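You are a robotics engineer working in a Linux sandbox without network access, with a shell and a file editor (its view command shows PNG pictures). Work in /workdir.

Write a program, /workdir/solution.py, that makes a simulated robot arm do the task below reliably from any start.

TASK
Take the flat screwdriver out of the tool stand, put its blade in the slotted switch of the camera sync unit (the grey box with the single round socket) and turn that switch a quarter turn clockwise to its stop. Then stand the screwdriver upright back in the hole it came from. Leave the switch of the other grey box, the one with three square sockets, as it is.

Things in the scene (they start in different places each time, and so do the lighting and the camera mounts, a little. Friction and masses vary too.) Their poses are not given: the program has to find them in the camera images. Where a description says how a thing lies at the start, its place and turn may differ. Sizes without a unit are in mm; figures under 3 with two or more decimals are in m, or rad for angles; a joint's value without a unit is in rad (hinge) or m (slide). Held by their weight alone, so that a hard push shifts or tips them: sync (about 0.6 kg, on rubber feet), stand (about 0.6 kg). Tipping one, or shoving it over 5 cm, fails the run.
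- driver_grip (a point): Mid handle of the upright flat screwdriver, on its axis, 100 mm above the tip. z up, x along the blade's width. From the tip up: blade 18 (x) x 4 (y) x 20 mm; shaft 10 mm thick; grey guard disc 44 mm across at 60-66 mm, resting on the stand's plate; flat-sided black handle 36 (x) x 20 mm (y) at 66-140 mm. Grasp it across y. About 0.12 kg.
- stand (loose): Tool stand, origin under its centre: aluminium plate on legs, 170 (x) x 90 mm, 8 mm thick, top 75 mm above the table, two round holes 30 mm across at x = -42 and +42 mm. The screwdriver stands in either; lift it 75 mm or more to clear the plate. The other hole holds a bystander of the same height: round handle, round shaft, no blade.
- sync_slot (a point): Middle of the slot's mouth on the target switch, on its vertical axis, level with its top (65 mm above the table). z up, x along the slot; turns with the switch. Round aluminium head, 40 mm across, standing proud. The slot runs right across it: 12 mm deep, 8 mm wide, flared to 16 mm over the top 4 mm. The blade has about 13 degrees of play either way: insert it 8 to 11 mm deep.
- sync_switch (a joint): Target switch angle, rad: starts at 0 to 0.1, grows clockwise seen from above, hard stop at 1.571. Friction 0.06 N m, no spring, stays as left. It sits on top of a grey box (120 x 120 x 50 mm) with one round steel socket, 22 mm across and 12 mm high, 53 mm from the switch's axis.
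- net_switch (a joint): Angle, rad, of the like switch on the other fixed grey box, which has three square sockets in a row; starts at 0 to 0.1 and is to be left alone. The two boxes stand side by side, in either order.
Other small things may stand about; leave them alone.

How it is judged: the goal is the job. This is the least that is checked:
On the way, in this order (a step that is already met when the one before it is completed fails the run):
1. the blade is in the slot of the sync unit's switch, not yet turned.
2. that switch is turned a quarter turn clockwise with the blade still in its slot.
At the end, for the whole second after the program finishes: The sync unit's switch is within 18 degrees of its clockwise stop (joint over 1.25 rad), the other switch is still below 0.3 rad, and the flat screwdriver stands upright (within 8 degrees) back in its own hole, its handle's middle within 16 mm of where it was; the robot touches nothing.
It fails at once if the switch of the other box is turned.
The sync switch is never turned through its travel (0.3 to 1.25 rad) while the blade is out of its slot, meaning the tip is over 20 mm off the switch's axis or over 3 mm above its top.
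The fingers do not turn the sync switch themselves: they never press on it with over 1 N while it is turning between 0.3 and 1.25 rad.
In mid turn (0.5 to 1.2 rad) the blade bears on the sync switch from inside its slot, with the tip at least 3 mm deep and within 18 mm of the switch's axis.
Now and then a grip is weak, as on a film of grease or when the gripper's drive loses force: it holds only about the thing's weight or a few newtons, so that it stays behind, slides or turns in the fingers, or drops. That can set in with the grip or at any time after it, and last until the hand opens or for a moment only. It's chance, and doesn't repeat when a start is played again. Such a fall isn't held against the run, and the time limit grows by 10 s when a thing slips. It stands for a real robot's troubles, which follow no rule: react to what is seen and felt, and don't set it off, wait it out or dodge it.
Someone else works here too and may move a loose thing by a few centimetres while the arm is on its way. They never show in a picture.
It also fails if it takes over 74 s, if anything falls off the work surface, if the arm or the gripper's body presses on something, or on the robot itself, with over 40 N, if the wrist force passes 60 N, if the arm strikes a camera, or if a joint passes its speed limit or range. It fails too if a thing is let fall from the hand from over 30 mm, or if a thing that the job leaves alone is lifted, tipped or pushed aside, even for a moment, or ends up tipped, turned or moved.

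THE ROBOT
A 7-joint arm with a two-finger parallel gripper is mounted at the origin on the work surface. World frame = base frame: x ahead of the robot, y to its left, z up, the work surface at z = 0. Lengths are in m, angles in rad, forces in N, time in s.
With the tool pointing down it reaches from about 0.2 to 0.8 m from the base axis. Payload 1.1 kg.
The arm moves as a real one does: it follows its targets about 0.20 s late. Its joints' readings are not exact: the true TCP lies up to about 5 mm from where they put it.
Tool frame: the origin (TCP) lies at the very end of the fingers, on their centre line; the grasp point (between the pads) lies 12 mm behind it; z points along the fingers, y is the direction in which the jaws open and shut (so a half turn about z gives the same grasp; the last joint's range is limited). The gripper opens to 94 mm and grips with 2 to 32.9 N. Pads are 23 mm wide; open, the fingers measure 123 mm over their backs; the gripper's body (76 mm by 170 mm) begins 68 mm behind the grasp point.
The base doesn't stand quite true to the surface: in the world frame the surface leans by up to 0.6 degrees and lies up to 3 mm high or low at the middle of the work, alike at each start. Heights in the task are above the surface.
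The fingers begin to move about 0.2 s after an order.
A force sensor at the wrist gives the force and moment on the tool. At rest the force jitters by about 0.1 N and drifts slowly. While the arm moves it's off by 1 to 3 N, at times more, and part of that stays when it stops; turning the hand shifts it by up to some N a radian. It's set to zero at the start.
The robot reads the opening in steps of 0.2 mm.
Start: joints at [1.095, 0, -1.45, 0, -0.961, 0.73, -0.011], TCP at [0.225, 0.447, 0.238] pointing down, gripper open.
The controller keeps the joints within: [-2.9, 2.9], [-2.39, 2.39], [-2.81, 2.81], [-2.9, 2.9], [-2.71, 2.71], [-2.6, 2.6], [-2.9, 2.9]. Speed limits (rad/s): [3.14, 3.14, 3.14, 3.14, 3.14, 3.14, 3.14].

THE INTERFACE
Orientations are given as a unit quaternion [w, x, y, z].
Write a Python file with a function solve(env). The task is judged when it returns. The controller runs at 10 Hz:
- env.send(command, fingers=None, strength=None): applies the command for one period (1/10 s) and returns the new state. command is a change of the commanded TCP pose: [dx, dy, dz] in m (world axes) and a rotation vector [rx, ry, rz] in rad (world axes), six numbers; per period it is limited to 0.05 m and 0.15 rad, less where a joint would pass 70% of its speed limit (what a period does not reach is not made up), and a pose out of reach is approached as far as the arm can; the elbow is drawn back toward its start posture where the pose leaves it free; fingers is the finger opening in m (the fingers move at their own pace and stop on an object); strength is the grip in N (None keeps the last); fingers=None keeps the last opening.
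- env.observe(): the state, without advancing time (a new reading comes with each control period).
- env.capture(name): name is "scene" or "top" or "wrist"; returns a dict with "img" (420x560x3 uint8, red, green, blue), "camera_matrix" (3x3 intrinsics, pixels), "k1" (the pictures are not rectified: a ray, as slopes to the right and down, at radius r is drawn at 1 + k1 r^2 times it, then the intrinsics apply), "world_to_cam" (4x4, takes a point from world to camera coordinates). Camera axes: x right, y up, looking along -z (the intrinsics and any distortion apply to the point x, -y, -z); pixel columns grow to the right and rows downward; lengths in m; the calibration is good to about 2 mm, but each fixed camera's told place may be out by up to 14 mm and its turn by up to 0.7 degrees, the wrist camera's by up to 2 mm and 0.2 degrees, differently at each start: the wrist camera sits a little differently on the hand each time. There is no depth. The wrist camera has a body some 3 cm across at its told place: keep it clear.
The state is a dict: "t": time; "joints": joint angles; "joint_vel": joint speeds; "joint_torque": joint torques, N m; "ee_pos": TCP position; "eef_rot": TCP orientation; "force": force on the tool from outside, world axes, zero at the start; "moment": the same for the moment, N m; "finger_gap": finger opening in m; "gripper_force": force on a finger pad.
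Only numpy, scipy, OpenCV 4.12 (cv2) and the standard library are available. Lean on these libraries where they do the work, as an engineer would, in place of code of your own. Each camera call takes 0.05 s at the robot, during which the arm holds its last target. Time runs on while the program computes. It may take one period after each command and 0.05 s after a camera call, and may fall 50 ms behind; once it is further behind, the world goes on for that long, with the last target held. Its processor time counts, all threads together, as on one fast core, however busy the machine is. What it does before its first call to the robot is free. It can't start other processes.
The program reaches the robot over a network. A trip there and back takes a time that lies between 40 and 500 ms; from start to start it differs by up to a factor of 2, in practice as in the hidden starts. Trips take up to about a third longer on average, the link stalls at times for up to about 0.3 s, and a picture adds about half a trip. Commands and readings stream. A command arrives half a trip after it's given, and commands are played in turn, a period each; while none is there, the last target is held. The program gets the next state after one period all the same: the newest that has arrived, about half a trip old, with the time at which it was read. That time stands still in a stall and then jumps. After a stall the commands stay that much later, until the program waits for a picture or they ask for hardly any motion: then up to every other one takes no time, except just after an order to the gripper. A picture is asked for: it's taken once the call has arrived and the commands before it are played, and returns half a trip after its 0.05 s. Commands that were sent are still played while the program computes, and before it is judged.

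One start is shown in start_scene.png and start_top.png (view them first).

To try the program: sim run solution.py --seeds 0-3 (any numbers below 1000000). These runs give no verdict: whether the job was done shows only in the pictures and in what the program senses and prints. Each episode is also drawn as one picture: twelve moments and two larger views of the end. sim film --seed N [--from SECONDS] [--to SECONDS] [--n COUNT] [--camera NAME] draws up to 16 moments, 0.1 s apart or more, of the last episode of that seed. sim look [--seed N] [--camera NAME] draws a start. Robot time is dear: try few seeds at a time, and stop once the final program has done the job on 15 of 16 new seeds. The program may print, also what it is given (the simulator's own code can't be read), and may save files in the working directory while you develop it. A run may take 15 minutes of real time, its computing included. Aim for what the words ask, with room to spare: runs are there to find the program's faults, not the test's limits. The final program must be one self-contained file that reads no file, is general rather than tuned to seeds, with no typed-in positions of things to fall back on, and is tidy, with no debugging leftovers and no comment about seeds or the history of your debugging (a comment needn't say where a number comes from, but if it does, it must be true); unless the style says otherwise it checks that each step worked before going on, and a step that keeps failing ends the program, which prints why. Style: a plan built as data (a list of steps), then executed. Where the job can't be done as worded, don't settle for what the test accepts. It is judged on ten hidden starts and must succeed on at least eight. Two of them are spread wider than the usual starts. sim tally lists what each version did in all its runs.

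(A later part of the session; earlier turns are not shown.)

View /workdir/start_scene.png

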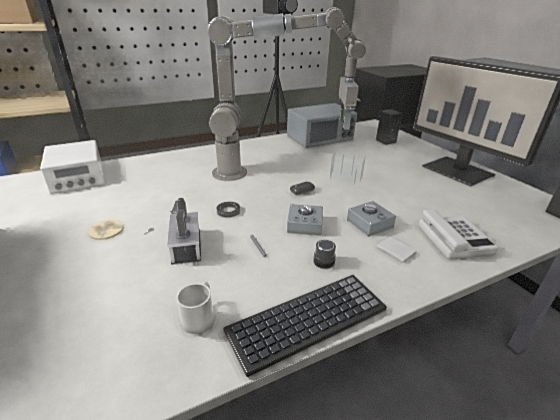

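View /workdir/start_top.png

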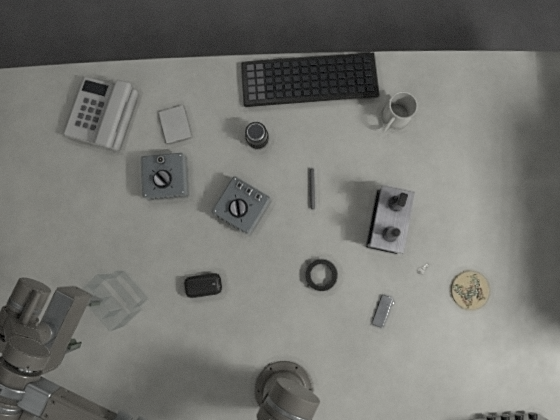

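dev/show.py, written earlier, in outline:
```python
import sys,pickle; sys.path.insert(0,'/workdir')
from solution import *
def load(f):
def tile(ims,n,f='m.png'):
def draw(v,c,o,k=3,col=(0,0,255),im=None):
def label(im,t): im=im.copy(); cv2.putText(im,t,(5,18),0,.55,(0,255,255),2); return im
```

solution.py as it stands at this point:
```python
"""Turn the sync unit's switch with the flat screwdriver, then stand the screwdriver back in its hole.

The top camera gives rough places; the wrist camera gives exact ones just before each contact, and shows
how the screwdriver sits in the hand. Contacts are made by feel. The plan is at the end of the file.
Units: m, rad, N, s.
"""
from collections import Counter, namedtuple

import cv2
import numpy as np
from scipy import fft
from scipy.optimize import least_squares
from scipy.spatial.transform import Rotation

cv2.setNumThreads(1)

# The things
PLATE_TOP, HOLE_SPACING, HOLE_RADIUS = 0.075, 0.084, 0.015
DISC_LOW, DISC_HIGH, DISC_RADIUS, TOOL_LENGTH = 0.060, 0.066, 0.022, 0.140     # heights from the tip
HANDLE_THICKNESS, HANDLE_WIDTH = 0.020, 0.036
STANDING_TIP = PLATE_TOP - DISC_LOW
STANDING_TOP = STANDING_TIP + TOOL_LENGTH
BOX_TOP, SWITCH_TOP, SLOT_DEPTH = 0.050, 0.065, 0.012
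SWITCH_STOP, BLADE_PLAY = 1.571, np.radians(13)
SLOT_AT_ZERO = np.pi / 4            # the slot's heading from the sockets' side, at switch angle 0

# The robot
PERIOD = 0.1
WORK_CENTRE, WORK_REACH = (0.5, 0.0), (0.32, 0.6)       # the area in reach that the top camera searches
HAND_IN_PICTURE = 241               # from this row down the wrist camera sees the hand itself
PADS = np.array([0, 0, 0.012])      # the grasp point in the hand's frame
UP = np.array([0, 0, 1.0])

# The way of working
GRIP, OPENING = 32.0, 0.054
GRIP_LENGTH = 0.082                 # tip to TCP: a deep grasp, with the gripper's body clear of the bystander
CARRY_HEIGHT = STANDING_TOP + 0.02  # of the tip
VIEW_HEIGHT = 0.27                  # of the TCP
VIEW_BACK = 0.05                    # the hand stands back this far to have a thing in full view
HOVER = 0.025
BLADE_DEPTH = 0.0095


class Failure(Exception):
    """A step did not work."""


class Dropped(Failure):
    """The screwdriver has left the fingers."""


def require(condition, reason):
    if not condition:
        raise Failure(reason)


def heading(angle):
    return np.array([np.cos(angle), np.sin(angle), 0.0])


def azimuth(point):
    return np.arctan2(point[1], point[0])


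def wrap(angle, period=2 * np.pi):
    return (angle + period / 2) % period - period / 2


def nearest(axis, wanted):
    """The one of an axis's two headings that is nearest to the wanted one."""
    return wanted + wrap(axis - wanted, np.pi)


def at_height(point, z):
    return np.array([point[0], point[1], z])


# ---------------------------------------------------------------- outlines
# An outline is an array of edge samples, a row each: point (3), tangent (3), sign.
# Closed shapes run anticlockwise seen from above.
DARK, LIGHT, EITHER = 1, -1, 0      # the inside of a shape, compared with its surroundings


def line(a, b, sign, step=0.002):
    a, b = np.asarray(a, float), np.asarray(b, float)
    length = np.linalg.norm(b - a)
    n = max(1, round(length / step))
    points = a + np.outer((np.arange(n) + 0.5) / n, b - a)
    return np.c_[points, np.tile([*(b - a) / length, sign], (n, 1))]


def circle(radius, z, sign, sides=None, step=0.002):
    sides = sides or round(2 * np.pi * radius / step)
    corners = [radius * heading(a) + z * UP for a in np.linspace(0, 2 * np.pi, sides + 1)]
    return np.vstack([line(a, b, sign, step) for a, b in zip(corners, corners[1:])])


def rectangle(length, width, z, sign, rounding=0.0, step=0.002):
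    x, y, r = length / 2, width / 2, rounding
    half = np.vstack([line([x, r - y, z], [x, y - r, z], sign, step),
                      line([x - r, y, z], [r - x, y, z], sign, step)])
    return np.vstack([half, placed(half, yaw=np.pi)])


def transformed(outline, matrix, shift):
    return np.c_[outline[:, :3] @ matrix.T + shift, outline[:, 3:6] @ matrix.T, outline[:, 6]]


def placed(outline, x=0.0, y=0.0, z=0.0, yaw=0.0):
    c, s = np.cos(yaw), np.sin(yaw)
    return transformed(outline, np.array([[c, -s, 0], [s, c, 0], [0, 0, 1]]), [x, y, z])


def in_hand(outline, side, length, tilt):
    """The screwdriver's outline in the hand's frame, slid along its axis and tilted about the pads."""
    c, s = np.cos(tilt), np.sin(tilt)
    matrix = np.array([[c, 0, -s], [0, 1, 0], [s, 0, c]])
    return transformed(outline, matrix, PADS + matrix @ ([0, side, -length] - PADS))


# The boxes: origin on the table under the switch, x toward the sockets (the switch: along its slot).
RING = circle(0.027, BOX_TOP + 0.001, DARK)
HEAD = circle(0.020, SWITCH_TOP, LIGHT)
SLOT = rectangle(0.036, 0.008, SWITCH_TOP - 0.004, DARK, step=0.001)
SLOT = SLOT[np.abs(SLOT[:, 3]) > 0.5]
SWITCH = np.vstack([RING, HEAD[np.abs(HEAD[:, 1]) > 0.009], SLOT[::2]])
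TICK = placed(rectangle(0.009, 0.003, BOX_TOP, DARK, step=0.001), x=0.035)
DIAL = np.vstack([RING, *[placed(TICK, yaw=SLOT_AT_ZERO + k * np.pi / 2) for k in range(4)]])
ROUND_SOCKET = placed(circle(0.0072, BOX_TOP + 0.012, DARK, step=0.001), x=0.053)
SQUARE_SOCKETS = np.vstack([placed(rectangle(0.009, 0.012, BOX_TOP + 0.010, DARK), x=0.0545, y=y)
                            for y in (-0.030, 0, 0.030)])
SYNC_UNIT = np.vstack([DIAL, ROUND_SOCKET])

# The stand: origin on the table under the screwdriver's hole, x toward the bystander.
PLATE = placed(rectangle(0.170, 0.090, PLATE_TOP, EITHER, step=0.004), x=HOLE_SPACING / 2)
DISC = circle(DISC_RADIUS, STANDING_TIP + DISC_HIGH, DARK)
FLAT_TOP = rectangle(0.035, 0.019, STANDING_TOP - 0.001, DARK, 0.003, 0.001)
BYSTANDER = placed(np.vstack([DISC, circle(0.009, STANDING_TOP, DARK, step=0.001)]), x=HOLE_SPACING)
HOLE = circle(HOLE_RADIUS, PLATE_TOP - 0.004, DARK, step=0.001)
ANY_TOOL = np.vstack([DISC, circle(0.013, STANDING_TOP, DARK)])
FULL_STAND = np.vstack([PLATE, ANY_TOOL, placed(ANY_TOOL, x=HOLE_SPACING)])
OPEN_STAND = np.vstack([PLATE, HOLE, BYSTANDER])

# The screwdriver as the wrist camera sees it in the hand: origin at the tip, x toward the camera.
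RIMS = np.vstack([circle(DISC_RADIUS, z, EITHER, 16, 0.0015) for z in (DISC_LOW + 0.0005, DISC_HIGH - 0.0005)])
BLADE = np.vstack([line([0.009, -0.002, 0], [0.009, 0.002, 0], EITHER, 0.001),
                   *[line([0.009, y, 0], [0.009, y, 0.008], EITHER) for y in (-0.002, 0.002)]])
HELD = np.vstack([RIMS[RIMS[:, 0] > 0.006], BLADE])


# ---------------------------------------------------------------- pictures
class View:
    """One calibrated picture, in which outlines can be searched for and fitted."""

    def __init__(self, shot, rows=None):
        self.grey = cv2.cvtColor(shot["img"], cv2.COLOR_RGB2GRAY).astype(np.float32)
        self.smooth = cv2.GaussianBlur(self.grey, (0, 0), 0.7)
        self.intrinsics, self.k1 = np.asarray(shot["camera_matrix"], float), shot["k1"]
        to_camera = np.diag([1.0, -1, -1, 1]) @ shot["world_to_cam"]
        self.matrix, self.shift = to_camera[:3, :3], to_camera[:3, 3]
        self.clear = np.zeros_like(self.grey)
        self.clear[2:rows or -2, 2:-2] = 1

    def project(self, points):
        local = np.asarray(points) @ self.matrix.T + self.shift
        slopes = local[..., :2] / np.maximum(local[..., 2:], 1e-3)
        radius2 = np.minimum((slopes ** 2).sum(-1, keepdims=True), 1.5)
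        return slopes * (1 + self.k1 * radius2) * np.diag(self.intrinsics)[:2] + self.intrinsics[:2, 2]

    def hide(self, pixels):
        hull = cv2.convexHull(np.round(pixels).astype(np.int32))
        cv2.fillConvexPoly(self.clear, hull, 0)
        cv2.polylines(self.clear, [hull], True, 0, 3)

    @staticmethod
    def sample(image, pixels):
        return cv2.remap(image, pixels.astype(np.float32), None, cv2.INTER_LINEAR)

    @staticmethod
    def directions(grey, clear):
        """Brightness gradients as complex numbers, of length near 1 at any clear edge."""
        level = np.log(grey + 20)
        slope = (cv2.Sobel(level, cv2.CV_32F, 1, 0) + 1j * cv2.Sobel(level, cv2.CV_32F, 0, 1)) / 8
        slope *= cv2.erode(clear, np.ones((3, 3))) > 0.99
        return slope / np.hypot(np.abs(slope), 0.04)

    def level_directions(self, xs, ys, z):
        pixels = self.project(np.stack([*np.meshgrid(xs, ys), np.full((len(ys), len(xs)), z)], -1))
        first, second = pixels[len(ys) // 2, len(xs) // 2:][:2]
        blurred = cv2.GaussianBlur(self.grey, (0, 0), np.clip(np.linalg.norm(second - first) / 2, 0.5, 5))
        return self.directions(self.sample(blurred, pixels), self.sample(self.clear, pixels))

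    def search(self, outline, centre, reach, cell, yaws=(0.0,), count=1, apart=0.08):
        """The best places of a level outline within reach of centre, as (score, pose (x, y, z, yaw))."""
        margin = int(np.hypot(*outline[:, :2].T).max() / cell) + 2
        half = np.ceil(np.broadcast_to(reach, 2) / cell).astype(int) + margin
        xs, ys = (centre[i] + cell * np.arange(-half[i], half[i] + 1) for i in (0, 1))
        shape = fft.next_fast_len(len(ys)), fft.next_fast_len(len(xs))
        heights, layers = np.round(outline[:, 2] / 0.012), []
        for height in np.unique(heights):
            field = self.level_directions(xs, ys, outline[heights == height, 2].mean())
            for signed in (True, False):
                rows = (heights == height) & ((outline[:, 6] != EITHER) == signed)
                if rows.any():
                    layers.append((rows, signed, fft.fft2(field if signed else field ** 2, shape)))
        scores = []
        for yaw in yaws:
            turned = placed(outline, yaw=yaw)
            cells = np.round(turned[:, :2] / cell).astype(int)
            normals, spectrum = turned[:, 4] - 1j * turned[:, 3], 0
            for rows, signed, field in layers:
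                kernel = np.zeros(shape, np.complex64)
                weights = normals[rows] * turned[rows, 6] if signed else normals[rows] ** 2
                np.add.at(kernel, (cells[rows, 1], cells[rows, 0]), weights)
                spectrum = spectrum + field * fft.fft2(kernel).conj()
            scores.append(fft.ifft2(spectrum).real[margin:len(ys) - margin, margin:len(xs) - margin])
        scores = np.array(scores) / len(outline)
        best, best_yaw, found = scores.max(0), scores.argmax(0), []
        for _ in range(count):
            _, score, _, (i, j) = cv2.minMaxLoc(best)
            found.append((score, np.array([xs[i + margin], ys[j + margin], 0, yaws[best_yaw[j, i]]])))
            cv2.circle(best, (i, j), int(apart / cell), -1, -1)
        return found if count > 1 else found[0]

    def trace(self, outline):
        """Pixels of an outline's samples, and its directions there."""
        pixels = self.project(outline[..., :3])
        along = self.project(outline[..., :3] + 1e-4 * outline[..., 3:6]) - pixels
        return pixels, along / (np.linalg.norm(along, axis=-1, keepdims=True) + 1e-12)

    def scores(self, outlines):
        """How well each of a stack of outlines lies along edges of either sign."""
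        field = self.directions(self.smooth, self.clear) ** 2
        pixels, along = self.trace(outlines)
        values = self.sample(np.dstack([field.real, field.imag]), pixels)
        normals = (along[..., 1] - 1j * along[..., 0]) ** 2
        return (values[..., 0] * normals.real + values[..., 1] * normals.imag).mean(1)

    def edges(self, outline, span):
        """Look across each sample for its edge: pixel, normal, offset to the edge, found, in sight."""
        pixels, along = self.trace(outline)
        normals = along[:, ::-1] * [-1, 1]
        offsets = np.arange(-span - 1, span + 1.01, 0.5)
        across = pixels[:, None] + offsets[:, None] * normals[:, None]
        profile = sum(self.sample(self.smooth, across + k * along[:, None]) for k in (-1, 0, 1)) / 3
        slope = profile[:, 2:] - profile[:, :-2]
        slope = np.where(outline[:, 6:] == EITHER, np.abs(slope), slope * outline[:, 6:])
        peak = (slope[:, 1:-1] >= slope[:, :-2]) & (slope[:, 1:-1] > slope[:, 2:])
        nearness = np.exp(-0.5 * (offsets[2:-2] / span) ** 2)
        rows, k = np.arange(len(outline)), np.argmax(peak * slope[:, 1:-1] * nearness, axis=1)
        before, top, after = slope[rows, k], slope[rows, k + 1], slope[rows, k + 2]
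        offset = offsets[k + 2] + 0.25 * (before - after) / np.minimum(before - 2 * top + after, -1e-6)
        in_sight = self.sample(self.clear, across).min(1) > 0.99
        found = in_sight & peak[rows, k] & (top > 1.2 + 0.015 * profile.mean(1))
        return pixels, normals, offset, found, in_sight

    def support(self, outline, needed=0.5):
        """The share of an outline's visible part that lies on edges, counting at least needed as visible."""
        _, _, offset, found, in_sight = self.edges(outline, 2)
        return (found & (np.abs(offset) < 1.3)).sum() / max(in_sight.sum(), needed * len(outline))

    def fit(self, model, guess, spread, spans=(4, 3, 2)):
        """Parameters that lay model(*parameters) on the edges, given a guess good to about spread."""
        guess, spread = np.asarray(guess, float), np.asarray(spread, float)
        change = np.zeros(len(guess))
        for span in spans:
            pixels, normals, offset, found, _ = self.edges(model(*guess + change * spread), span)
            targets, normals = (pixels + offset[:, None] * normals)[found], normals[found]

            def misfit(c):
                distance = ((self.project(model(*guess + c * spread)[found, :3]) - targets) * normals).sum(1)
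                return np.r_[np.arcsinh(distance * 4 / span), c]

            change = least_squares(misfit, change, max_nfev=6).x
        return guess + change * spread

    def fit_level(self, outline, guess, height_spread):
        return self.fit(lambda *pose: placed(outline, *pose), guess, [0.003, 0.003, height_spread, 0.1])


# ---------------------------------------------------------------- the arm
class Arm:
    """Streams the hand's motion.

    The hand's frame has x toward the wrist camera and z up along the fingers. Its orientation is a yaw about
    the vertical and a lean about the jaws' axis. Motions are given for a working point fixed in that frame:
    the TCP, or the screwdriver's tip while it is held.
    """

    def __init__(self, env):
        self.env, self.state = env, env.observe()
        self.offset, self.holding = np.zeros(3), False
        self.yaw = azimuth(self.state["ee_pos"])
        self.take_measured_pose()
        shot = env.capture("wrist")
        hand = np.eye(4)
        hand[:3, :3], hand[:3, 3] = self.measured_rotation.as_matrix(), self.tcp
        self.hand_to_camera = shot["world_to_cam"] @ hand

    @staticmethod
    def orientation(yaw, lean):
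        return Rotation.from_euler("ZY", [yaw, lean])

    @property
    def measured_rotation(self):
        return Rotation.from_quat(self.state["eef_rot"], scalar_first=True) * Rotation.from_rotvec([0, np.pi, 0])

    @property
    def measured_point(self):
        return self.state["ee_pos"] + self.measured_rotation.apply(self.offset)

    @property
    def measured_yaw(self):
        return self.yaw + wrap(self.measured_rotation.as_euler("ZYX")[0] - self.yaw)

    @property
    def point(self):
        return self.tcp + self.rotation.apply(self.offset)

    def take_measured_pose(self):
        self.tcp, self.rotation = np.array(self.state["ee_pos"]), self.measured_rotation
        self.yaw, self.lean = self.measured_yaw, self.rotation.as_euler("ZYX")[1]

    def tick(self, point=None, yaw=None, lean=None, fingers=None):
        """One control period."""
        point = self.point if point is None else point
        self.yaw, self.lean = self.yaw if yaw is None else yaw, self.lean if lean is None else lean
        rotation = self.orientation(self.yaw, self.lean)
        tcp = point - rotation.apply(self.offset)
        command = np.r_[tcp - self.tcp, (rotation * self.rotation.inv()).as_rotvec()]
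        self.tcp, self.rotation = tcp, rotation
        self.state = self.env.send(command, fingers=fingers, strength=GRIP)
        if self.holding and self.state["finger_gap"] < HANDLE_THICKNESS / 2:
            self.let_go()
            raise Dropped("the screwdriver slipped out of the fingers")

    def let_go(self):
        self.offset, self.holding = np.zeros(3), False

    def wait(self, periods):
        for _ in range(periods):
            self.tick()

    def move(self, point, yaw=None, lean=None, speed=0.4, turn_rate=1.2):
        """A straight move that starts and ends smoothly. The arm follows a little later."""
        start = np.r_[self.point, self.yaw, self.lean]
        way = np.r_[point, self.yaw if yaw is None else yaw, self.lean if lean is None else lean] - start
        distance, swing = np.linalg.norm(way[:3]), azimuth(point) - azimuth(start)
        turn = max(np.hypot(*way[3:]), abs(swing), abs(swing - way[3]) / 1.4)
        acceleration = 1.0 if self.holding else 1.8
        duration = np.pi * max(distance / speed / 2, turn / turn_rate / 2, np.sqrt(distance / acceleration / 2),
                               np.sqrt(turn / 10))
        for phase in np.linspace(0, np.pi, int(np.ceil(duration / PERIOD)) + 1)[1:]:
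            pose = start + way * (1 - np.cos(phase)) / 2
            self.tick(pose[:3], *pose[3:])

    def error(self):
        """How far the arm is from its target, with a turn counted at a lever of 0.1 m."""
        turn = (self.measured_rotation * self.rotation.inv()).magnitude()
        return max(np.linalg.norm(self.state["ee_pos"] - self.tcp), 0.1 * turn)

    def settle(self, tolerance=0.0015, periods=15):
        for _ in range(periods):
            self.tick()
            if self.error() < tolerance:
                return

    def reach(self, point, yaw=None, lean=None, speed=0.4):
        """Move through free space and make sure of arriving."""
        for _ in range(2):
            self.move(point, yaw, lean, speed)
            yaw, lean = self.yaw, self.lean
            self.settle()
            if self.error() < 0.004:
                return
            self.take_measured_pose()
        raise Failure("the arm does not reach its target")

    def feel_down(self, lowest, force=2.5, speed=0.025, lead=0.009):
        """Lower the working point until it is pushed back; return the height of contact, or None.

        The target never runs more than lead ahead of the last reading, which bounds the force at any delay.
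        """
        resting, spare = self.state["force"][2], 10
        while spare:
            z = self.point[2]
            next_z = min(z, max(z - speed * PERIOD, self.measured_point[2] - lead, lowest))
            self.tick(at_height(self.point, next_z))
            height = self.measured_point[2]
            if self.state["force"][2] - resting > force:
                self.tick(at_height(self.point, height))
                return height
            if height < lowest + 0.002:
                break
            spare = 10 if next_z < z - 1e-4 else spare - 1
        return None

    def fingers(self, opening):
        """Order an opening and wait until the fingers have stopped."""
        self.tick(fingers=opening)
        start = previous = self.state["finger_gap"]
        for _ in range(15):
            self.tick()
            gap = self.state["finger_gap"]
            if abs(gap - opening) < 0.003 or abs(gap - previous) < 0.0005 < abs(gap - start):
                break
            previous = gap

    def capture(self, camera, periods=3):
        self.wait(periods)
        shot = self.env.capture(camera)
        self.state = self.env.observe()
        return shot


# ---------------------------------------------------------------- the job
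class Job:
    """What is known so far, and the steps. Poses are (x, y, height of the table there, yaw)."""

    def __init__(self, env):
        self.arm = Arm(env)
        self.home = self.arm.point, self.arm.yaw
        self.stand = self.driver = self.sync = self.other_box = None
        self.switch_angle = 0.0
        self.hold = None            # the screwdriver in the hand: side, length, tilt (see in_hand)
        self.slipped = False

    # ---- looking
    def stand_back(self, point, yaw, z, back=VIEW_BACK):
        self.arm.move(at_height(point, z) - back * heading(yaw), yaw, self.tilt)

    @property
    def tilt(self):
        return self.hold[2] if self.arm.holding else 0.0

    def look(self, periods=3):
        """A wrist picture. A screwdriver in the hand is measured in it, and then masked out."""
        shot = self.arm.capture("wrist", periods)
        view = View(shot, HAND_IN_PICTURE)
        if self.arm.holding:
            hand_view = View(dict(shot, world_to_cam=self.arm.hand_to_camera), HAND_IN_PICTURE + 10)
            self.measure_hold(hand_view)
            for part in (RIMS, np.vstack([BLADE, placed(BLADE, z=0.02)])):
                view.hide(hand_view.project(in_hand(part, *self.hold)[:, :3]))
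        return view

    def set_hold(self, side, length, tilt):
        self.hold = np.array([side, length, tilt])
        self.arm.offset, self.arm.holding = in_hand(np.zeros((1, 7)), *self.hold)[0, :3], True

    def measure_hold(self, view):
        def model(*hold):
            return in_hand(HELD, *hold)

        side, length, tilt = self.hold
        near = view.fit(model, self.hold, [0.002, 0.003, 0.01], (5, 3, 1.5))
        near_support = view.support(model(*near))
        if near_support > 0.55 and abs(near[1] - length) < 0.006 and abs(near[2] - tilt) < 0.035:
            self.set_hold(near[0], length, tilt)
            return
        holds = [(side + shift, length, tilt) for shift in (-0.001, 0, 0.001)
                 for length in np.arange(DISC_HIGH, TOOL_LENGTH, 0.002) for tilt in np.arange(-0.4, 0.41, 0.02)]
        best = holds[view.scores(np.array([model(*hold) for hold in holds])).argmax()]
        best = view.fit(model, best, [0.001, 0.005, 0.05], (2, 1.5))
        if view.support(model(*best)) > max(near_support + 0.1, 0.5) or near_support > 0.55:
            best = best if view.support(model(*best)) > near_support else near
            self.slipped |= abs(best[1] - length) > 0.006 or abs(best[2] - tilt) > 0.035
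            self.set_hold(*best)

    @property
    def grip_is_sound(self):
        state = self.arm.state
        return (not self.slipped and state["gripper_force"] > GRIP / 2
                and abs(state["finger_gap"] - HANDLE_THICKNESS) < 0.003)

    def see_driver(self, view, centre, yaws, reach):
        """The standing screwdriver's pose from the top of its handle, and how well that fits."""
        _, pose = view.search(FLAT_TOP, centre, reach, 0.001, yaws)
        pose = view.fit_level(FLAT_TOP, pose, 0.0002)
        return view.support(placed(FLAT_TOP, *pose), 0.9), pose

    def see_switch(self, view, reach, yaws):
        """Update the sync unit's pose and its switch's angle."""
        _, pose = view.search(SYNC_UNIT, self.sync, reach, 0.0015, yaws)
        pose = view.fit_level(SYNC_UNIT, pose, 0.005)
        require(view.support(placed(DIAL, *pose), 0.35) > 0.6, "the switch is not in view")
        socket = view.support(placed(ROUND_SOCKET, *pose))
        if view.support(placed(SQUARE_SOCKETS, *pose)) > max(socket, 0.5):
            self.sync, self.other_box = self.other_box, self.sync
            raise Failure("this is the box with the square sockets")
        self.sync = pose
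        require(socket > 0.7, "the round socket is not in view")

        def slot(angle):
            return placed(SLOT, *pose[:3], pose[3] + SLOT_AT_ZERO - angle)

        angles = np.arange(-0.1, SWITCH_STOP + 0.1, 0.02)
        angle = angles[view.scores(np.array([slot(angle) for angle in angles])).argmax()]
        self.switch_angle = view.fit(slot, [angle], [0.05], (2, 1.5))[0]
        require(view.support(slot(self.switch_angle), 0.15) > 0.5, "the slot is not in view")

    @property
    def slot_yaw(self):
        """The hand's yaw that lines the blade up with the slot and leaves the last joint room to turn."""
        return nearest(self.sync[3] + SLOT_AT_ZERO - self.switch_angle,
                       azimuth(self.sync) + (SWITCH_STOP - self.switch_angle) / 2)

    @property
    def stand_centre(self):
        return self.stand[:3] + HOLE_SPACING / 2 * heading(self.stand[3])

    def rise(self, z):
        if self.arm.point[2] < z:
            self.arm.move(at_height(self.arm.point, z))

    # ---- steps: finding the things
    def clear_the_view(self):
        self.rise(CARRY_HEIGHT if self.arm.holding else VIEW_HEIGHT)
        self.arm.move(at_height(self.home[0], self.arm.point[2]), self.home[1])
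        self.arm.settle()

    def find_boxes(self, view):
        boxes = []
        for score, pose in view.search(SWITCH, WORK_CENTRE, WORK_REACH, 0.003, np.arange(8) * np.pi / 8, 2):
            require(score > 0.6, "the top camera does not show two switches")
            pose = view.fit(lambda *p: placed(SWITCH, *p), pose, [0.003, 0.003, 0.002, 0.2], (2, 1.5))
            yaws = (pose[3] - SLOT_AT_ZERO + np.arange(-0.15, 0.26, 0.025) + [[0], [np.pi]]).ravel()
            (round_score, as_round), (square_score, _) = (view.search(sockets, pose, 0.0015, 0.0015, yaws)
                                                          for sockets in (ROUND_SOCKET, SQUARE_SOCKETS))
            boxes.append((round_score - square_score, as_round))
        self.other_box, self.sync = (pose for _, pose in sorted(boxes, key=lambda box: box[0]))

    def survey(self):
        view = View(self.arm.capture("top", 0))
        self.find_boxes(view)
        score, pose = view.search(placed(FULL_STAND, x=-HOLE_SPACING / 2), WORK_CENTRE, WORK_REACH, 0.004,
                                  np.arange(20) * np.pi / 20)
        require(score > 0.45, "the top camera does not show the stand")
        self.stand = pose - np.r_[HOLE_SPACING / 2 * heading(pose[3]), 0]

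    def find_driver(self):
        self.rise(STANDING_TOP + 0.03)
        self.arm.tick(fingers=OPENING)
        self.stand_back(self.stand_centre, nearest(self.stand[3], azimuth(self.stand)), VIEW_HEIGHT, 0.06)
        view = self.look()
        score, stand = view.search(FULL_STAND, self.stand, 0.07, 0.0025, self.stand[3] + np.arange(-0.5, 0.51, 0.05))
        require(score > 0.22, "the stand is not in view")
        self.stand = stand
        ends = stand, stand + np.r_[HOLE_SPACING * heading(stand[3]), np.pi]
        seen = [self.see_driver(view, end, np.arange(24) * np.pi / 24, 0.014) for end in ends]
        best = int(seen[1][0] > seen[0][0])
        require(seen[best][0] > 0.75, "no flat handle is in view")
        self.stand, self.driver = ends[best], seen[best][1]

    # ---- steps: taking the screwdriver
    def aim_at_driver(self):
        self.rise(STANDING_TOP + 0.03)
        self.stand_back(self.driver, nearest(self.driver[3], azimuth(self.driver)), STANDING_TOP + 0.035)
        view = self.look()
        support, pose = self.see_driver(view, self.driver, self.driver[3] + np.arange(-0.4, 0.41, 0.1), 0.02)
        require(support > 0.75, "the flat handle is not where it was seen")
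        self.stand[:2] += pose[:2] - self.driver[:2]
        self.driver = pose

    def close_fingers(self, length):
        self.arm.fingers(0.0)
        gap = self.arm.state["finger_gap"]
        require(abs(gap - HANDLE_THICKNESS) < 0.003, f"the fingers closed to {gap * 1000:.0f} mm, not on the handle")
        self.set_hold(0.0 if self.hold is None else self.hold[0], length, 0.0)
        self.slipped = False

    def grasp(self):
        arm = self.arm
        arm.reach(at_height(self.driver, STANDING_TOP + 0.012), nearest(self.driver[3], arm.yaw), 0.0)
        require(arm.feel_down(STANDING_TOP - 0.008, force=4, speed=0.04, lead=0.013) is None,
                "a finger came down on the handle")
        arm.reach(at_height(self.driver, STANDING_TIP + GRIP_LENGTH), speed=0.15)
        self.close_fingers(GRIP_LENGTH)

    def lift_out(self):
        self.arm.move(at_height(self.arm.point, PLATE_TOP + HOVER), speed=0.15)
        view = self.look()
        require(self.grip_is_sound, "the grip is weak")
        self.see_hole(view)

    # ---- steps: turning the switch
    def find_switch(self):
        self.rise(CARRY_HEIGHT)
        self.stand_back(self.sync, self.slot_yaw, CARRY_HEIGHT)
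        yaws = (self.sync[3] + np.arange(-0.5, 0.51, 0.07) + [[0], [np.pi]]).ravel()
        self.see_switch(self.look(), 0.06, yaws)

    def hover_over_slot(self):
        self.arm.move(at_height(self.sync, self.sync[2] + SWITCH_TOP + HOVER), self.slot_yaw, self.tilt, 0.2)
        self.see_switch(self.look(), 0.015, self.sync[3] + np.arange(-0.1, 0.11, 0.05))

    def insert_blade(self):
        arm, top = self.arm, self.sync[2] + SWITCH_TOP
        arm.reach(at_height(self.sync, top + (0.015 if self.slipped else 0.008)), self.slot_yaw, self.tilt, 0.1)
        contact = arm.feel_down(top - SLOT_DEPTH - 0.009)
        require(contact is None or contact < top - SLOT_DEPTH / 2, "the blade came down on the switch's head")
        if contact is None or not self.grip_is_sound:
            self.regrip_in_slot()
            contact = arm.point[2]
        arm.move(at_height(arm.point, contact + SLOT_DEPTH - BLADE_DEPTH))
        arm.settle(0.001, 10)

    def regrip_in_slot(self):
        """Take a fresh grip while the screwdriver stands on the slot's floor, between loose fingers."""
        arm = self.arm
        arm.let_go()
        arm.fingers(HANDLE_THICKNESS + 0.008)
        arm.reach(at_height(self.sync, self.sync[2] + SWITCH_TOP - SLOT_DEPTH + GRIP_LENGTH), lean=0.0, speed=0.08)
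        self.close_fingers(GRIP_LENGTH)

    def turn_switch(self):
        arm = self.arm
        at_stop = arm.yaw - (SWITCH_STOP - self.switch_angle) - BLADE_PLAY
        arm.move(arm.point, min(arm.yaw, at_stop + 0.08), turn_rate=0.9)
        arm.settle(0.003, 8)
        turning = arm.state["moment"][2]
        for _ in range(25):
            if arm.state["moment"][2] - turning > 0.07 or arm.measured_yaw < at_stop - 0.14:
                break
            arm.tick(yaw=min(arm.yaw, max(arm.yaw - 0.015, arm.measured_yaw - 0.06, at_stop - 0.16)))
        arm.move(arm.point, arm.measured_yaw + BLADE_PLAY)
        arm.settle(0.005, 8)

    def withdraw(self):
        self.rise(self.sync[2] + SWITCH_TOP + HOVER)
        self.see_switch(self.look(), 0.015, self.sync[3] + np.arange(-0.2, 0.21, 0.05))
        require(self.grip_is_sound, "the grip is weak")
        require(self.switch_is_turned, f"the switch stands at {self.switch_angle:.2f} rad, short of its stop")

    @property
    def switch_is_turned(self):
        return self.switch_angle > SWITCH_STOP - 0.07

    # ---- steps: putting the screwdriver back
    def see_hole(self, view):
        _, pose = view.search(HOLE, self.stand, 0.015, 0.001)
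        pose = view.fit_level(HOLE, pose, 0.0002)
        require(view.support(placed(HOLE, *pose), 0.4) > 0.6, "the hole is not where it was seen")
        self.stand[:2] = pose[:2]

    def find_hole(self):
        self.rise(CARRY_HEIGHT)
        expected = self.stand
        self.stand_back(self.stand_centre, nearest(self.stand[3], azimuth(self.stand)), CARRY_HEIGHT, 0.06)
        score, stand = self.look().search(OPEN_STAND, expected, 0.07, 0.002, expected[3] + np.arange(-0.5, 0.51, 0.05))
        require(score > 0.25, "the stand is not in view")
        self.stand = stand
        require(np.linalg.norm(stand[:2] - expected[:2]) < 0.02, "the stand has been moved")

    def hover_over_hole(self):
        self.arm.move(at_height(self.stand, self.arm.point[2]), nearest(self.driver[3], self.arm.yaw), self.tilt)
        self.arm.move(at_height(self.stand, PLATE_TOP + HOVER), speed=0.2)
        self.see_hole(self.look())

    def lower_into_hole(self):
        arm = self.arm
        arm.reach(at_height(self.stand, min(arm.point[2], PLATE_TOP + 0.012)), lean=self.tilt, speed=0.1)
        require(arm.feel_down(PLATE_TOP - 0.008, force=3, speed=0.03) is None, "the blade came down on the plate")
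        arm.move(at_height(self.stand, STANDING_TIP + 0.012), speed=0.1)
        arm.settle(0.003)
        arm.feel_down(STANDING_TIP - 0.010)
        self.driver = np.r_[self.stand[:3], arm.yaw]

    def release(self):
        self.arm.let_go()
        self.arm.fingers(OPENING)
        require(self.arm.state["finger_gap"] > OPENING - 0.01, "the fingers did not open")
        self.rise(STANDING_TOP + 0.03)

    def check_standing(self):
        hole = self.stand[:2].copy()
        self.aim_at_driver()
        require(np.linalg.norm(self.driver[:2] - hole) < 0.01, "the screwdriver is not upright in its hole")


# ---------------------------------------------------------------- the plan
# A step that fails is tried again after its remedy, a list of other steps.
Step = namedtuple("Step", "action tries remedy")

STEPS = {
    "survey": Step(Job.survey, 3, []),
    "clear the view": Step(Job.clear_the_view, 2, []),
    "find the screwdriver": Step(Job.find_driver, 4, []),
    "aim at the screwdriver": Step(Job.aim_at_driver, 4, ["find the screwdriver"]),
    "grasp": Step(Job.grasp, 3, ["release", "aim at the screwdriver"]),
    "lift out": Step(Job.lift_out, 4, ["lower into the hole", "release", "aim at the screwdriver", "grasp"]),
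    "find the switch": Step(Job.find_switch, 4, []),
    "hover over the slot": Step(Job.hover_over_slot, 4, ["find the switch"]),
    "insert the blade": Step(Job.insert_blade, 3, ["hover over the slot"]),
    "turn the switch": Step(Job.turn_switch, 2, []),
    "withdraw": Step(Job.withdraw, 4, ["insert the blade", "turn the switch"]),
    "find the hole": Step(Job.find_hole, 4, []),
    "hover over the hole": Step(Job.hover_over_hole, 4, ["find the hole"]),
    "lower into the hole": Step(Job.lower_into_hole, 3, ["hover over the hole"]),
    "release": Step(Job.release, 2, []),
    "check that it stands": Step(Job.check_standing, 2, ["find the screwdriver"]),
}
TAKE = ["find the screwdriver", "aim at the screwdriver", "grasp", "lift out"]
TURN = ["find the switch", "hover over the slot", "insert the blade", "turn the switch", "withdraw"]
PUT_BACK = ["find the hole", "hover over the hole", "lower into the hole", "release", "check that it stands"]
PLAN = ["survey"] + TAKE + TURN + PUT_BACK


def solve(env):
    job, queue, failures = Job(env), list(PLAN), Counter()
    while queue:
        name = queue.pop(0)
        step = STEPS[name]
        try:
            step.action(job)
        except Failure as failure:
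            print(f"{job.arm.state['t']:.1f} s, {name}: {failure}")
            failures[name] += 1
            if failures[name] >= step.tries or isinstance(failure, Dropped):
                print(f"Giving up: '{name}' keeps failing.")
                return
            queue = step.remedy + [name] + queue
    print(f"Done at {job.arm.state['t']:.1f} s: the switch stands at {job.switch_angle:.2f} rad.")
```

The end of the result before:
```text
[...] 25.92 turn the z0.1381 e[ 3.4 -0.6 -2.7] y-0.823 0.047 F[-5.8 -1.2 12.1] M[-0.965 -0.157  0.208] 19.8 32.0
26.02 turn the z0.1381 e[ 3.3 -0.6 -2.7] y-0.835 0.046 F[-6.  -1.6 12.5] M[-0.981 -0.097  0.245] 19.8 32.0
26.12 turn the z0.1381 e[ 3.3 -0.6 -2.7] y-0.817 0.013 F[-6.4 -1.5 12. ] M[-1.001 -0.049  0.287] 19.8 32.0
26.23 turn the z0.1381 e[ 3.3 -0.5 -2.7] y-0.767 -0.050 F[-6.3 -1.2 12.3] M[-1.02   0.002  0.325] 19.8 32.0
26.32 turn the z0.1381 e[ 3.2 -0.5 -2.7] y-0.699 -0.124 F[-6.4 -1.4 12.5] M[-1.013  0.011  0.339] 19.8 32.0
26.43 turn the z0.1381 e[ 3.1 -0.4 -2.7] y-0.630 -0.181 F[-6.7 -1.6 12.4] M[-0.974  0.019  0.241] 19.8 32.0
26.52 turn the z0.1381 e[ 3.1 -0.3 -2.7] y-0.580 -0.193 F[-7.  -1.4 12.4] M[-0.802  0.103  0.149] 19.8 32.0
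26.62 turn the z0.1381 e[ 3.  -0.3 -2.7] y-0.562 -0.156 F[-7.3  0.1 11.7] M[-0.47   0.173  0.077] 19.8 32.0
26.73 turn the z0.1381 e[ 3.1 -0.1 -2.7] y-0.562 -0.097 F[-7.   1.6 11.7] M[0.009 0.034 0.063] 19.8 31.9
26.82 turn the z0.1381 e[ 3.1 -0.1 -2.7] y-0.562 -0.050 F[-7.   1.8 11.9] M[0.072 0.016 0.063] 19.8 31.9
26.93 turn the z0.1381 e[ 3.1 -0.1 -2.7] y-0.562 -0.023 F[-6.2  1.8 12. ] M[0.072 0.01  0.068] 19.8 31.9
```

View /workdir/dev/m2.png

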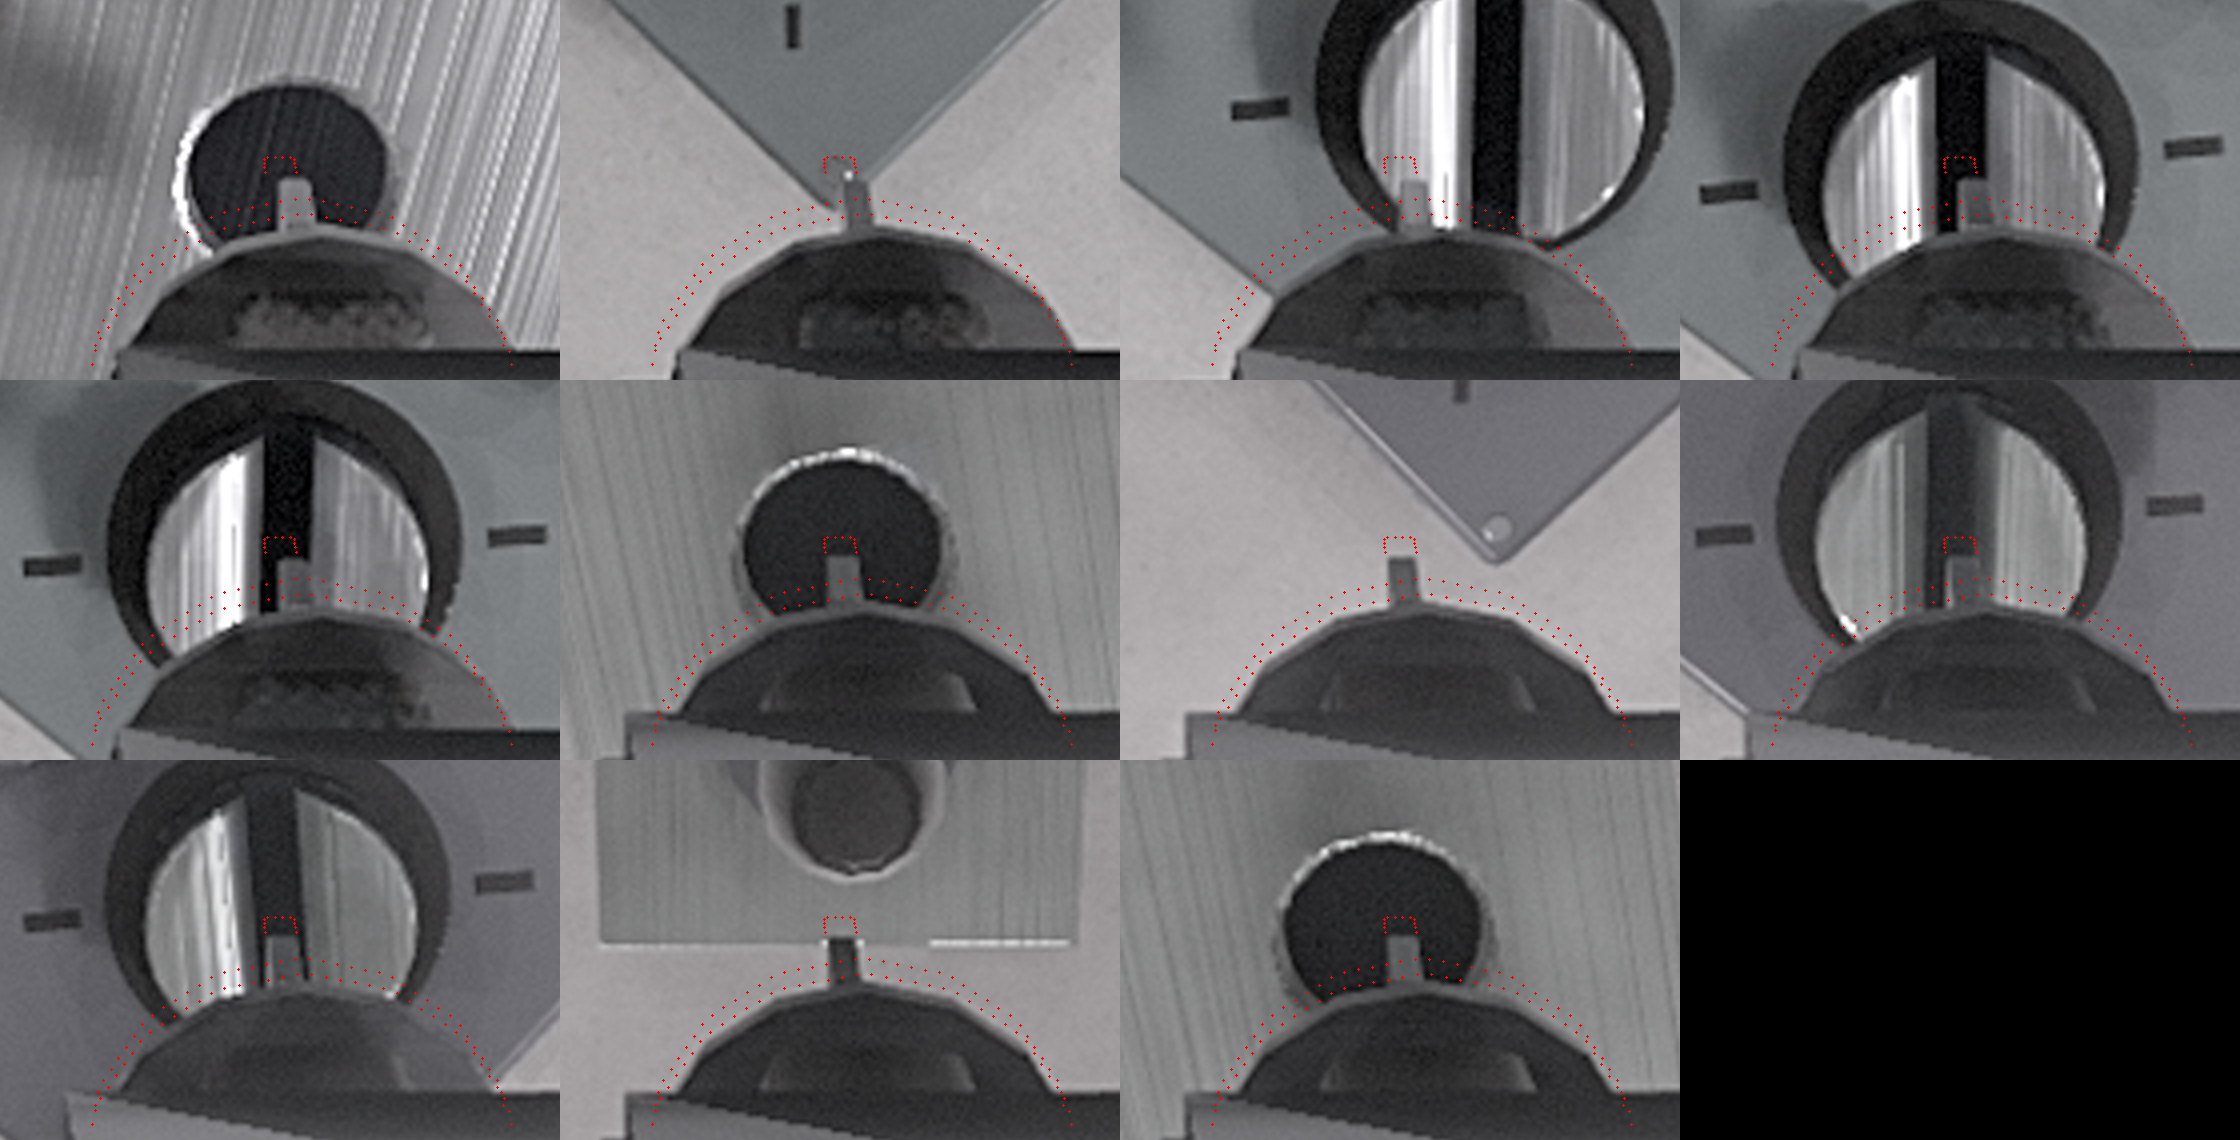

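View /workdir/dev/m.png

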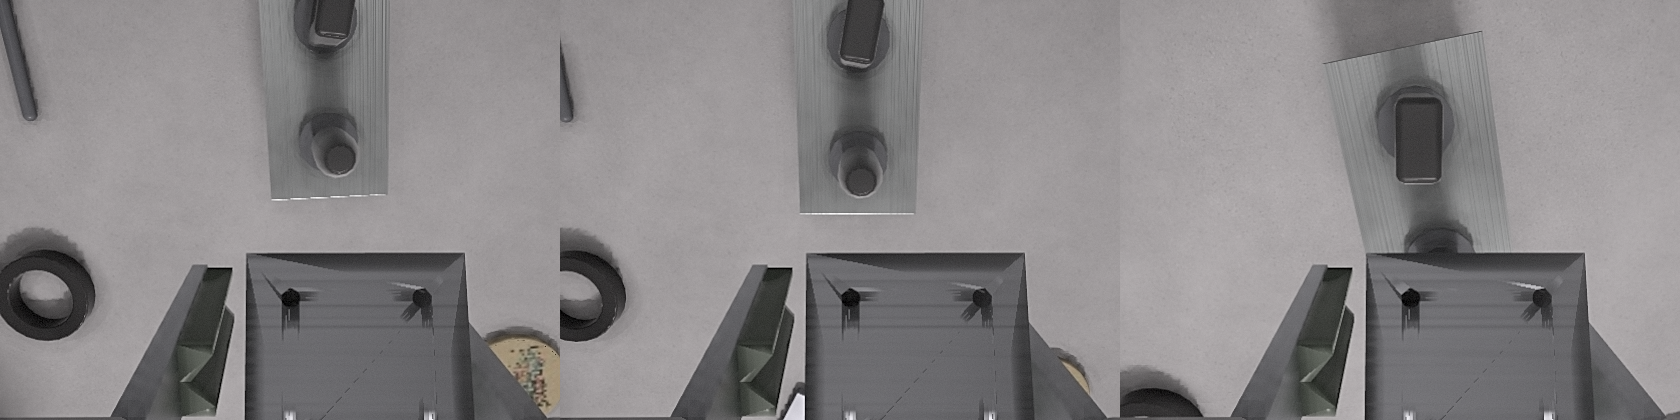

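```bash
cd /workdir; python3 - <<'E'
import re
s=open('solution.py').read()
def rep(a,b,n=1):
    global s
    assert s.count(a)>=1,a
    s=s.replace(a,b)
def between(a,b,new):
    global s
    i=s.index(a); j=s.index(b,i); s=s[:i]+new+s[j:]
rep('''def in_hand(outline, side, length, tilt):''','''def in_hand(outline, ahead, side, length, tilt):''')
rep('[0, side, -length]','[ahead, side, -length]')
rep('VIEW_HEIGHT = 0.27  ','VIEW_HEIGHT = 0.32  ')
rep('circle(HOLE_RADIUS, PLATE_TOP - 0.004','circle(HOLE_RADIUS, PLATE_TOP - 0.001')
rep('''    def fingers(self, opening):''','''    def ease_off(self, contact):
        """Lift the working point clear of a contact, which takes a pull well beyond the joints' friction."""
        for _ in range(15):
            self.tick(at_height(self.point, min(self.point[2] + 0.003, contact + 0.008)))
            if self.measured_point[2] > contact + 0.0004:
                return

    def fingers(self, opening):''')
rep('''        self.hold = None            # the screwdriver in the hand: side, length, tilt (see in_hand)
        self.slipped = False
''','''        self.hold = np.zeros(4)     # the screwdriver in the hand: ahead, side, length, tilt (see in_hand)
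        self.hold_is_seen = self.slipped = False
''')
rep('self.hold[2] if self.arm.holding','self.hold[3] if self.arm.holding')
between('    def set_hold(','    @property\n    def grip_is_sound','''    def set_hold(self, hold):
        self.hold = np.array(hold)
        self.arm.offset, self.arm.holding = in_hand(np.zeros((1, 7)), *hold)[0, :3], True

    def measure_hold(self, view):
        """Check the screwdriver's place in the hand, and find it anew if it has slid or tilted."""
        def model(*hold):
            return in_hand(HELD, *hold)

        ahead, side, length, tilt = self.hold
        if self.hold_is_seen:
            near = view.fit(model, self.hold, [0.0003, 0.0005, 0.001, 0.004], (1.5,))
            if view.support(model(*near)) > 0.55:
                return
        sides = side + 0.0008 * (np.arange(-1, 2) if self.hold_is_seen else np.arange(-3, 4))
        lengths, tilts = np.arange(DISC_HIGH, TOOL_LENGTH, 0.0015), np.arange(-0.4, 0.41, 0.02)
        best_score, best = -np.inf, None
        for angle in tilts:
            base = model(ahead, 0, 0, angle)
            along_side, along_length = model(ahead, 1, 0, angle) - base, model(ahead, 0, 1, angle) - base
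            grid = np.stack(np.meshgrid(sides, lengths), -1).reshape(-1, 2, 1, 1)
            scores = view.scores(base + grid[:, 0] * along_side + grid[:, 1] * along_length)
            scores -= 0.08 * np.tanh(np.hypot((grid[:, 1, 0, 0] - length) / 0.02, (angle - tilt) / 0.08))
            if scores.max() > best_score:
                best_score, best = scores.max(), [ahead, *grid[scores.argmax(), :, 0, 0], angle]
        best = view.fit(model, best, [0.0003, 0.001, 0.002, 0.01], (2, 1.5))
        if view.support(model(*best)) > 0.5:
            slipped = abs(best[2] - length) > 0.008 or abs(best[3] - tilt) > 0.04
            if slipped or not self.hold_is_seen:
                self.set_hold(best)
            self.slipped |= slipped
            self.hold_is_seen = True

''')
rep('VIEW_HEIGHT, 0.06)','VIEW_HEIGHT, 0.043)')
between('    def close_fingers(','    # ---- steps: turning','''    def close_fingers(self, tip):
        """Grip the upright screwdriver whose tip is at the given point."""
        arm = self.arm
        arm.fingers(0.0)
        gap = arm.state["finger_gap"]
        require(abs(gap - HANDLE_THICKNESS) < 0.003, f"the fingers closed to {gap * 1000:.0f} mm, not on the handle")
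        ahead, _, down = arm.measured_rotation.inv().apply(tip - arm.state["ee_pos"])
        self.set_hold([ahead, self.hold[1], -down, 0.0])
        self.hold_is_seen = self.slipped = False

    def grasp(self):
        arm, tip = self.arm, self.driver[:3] + STANDING_TIP * UP
        top = tip[2] + TOOL_LENGTH
        self.stand_back(tip, nearest(self.driver[3], arm.yaw), top + 0.014, 0.018)
        require(self.look().support(placed(FLAT_TOP, *self.driver), 0.3) > 0.5, "the screwdriver has been moved")
        arm.reach(at_height(tip, top + 0.008))
        require(arm.feel_down(top - 0.007, force=4, speed=0.04, lead=0.014) is None, "a finger came down on the handle")
        arm.reach(tip + GRIP_LENGTH * UP, speed=0.15)
        self.close_fingers(tip)

    def lift_out(self):
        length = self.hold[2]
        self.arm.move(at_height(self.arm.point, self.stand[2] + PLATE_TOP + HOVER), speed=0.15)
        view = self.look()
        require(self.grip_is_sound, "the grip is weak")
        require(self.hold_is_seen, "the screwdriver is not seen in the hand")
        self.stand[2] = self.driver[2] + length - self.hold[2]
        self.see_hole(view)

''')
between('    def hover_over_slot(','    def turn_switch(','''    def see_switch_below(self, periods=3):
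        self.see_switch(self.look(periods), 0.035, self.sync[3] + np.arange(-0.3, 0.31, 0.075))

    def hover_over_slot(self):
        self.arm.move(at_height(self.sync, self.sync[2] + SWITCH_TOP + HOVER), self.slot_yaw, self.tilt, 0.2)
        self.see_switch_below()

    def insert_blade(self):
        arm, floor = self.arm, self.sync[2] + SWITCH_TOP - SLOT_DEPTH
        arm.reach(at_height(self.sync, floor + SLOT_DEPTH + (0.015 if self.slipped else 0.007)),
                  self.slot_yaw, self.tilt, 0.1)
        contact = arm.feel_down(floor - 0.009)
        if contact is not None:
            arm.ease_off(contact)
            arm.tick(at_height(arm.point, contact + SLOT_DEPTH - BLADE_DEPTH))
        self.locate_sync(self.look(), 0.035, self.sync[3] + np.arange(-0.3, 0.31, 0.075))
        miss = arm.measured_point - self.sync[:3]
        require(abs(miss @ heading(arm.yaw + np.pi / 2)) < 0.004 and abs(miss @ heading(arm.yaw)) < 0.008,
                "the blade missed the slot")
        if contact is None or not self.grip_is_sound:
            self.regrip_in_slot(floor if contact is None else contact)

    def regrip_in_slot(self, contact):
        """Take a fresh grip while the screwdriver stands on the slot's floor, between loose fingers."""
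        arm, tip = self.arm, self.sync[:3] + (SWITCH_TOP - SLOT_DEPTH) * UP
        tip[:2] = arm.point[:2]
        arm.move(at_height(tip, contact))
        arm.let_go()
        arm.fingers(HANDLE_THICKNESS + 0.008)
        arm.reach(tip + GRIP_LENGTH * UP, lean=0.0, speed=0.08)
        self.close_fingers(tip)
        arm.move(at_height(self.sync, tip[2] + SLOT_DEPTH - BLADE_DEPTH))

''')
rep('''    def see_switch(self, view, reach, yaws):
        """Update the sync unit's pose and its switch's angle."""
''','''    def locate_sync(self, view, reach, yaws):
''')
rep('''        require(socket > 0.7, "the round socket is not in view")

        def slot(angle):
            return placed(SLOT, *pose[:3], pose[3] + SLOT_AT_ZERO - angle)
''','''        require(socket > 0.7, "the round socket is not in view")

    def see_switch(self, view, reach, yaws):
        """Update the sync unit's pose and its switch's angle."""
        def slot(angle):
            return placed(SLOT, *self.sync[:3], self.sync[3] + SLOT_AT_ZERO - angle)

        self.locate_sync(view, reach, yaws)''')
rep('at_stop + 0.08), turn_rate=0.9','at_stop + 0.04), turn_rate=0.9')
rep('turning > 0.07 or arm.measured_yaw < at_stop - 0.14','turning > 0.05 or arm.measured_yaw < at_stop - 0.16')
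rep('at_stop - 0.16)))','at_stop - 0.18)))')
rep('''        self.see_switch(self.look(), 0.015, self.sync[3] + np.arange(-0.2, 0.21, 0.05))
''','''        self.see_switch_below()
''')
rep('''        _, pose = view.search(HOLE, self.stand, 0.015, 0.001)
        pose = view.fit_level(HOLE, pose, 0.0002)''','''        _, pose = view.search(HOLE, self.stand, 0.015, 0.001)
        pose = view.fit_level(HOLE, pose, 0.0002)''')
# searches keep the table height of their centre
rep('''        """The best places of a level outline within reach of centre, as (score, pose (x, y, z, yaw))."""''','''        """The best places of a level outline within reach of centre (x, y, z), as (score, pose)."""''')
rep('outline[heights == height, 2].mean())','centre[2] + outline[heights == height, 2].mean())')
rep('ys[j + margin], 0, yaws','ys[j + margin], centre[2], yaws')
rep('WORK_CENTRE, WORK_REACH = (0.5, 0.0), (0.32, 0.6)      ','WORK_CENTRE, WORK_REACH = (0.5, 0, 0), (0.32, 0.6)     ')
rep('self.arm.move(at_height(self.stand, PLATE_TOP + HOVER), speed=0.2)','self.arm.move(self.stand[:3] + (PLATE_TOP + HOVER) * UP, speed=0.2)')
between('    def lower_into_hole(','    def release(','''    def lower_into_hole(self):
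        arm, plate, seat = self.arm, self.stand[2] + PLATE_TOP, self.stand[2] + STANDING_TIP
        arm.reach(at_height(self.stand, min(arm.point[2], plate + 0.010)), lean=self.tilt, speed=0.1)
        require(arm.feel_down(plate - 0.008, force=3, speed=0.035, lead=0.012) is None,
                "the blade came down on the plate")
        arm.move(at_height(self.stand, min(arm.point[2], seat + 0.009)), speed=0.1)
        arm.settle(0.002)
        arm.feel_down(seat - 0.012, lead=0.007)
        self.driver = np.r_[self.stand[:3], arm.yaw]

''')
rep('''        self.arm.move(at_height(self.sync, self.sync[2] + SWITCH_TOP + HOVER), self.slot_yaw''','''        self.rise(self.sync[2] + SWITCH_TOP + HOVER - 0.002)
        self.arm.move(at_height(self.sync, self.sync[2] + SWITCH_TOP + HOVER), self.slot_yaw''')
rep('''        self.arm.move(at_height(self.stand, self.arm.point[2]), nearest''','''        self.rise(self.stand[2] + PLATE_TOP + HOVER)
        self.arm.move(at_height(self.stand, self.arm.point[2]), nearest''')
open('solution.py','w').write(s)
E
cat > dev/t4.py <<'E'
from show import *
import time,glob
class A: pass
def job():
    j=Job.__new__(Job); j.arm=A(); j.hold=np.array([0,0,.082,0]); j.hold_is_seen=j.slipped=False; return j
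for f in sys.argv[1:]:
  log,shots,H=load(f); j=job()
  for st,n,c,s,_ in shots:
    if s['gripper_force']>5:
        v=View(dict(c,world_to_cam=H),251); k=job(); t=time.process_time(); k.measure_hold(v); t=time.process_time()-t; j.measure_hold(v)
        print(f,st[:12],k.hold,k.slipped,round(v.support(in_hand(HELD,*k.hold)),2),round(t,2),'|',j.hold,j.slipped,round(v.support(in_hand(HELD,*j.hold)),2))
E
cd dev; python3 t4.py 218582683 218597897
```

```text
218582683 lift out [ 0.0004 -0.0006  0.0803 -0.0967] True 0.78 0.64 | [ 0.0004 -0.0006  0.0803 -0.0967] True 0.78
218582683 find the swi [-0.0002 -0.0011  0.0806 -0.0782] True 0.74 0.67 | [ 0.0004 -0.0006  0.0803 -0.0967] True 0.65
218582683 hover over t [-0.0001 -0.0008  0.0802 -0.0766] True 0.79 0.64 | [ 0.0004 -0.0006  0.0803 -0.0967] True 0.81
218582683 hover over t [0.0002 0.0015 0.1377 0.1425] True 0.59 0.63 | [ 0.0004 -0.0006  0.0803 -0.0967] True 0.74
218582683 hover over t [0.0002 0.001  0.1374 0.1429] True 0.66 0.62 | [ 0.0004 -0.0006  0.0803 -0.0967] True 0.75
218597897 lift out [ 0.0001  0.0008  0.0801 -0.0669] True 0.74 0.65 | [ 0.0001  0.0008  0.0801 -0.0669] True 0.74
218597897 find the swi [-0.0005  0.0012  0.0765 -0.0074] False 0.71 0.74 | [ 0.0001  0.0008  0.0801 -0.0669] True 0.7
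218597897 hover over t [ 0.0004  0.0011  0.0794 -0.0776] True 0.8 0.67 | [ 0.0001  0.0008  0.0801 -0.0669] True 0.71
218597897 withdraw [0.0002 0.0017 0.137  0.1635] True 0.59 0.73 | [ 0.0001  0.0008  0.0801 -0.0669] True 0.73
218597897 find the hol [-0.0001  0.0009  0.0788 -0.0475] True 0.79 0.7 | [ 0.0001  0.0008  0.0801 -0.0669] True 0.79
218597897 hover over t [-0.0001  0.0011  0.0771 -0.0117] False 0.79 0.75 | [ 0.0001  0.0008  0.0801 -0.0669] True 0.77
```

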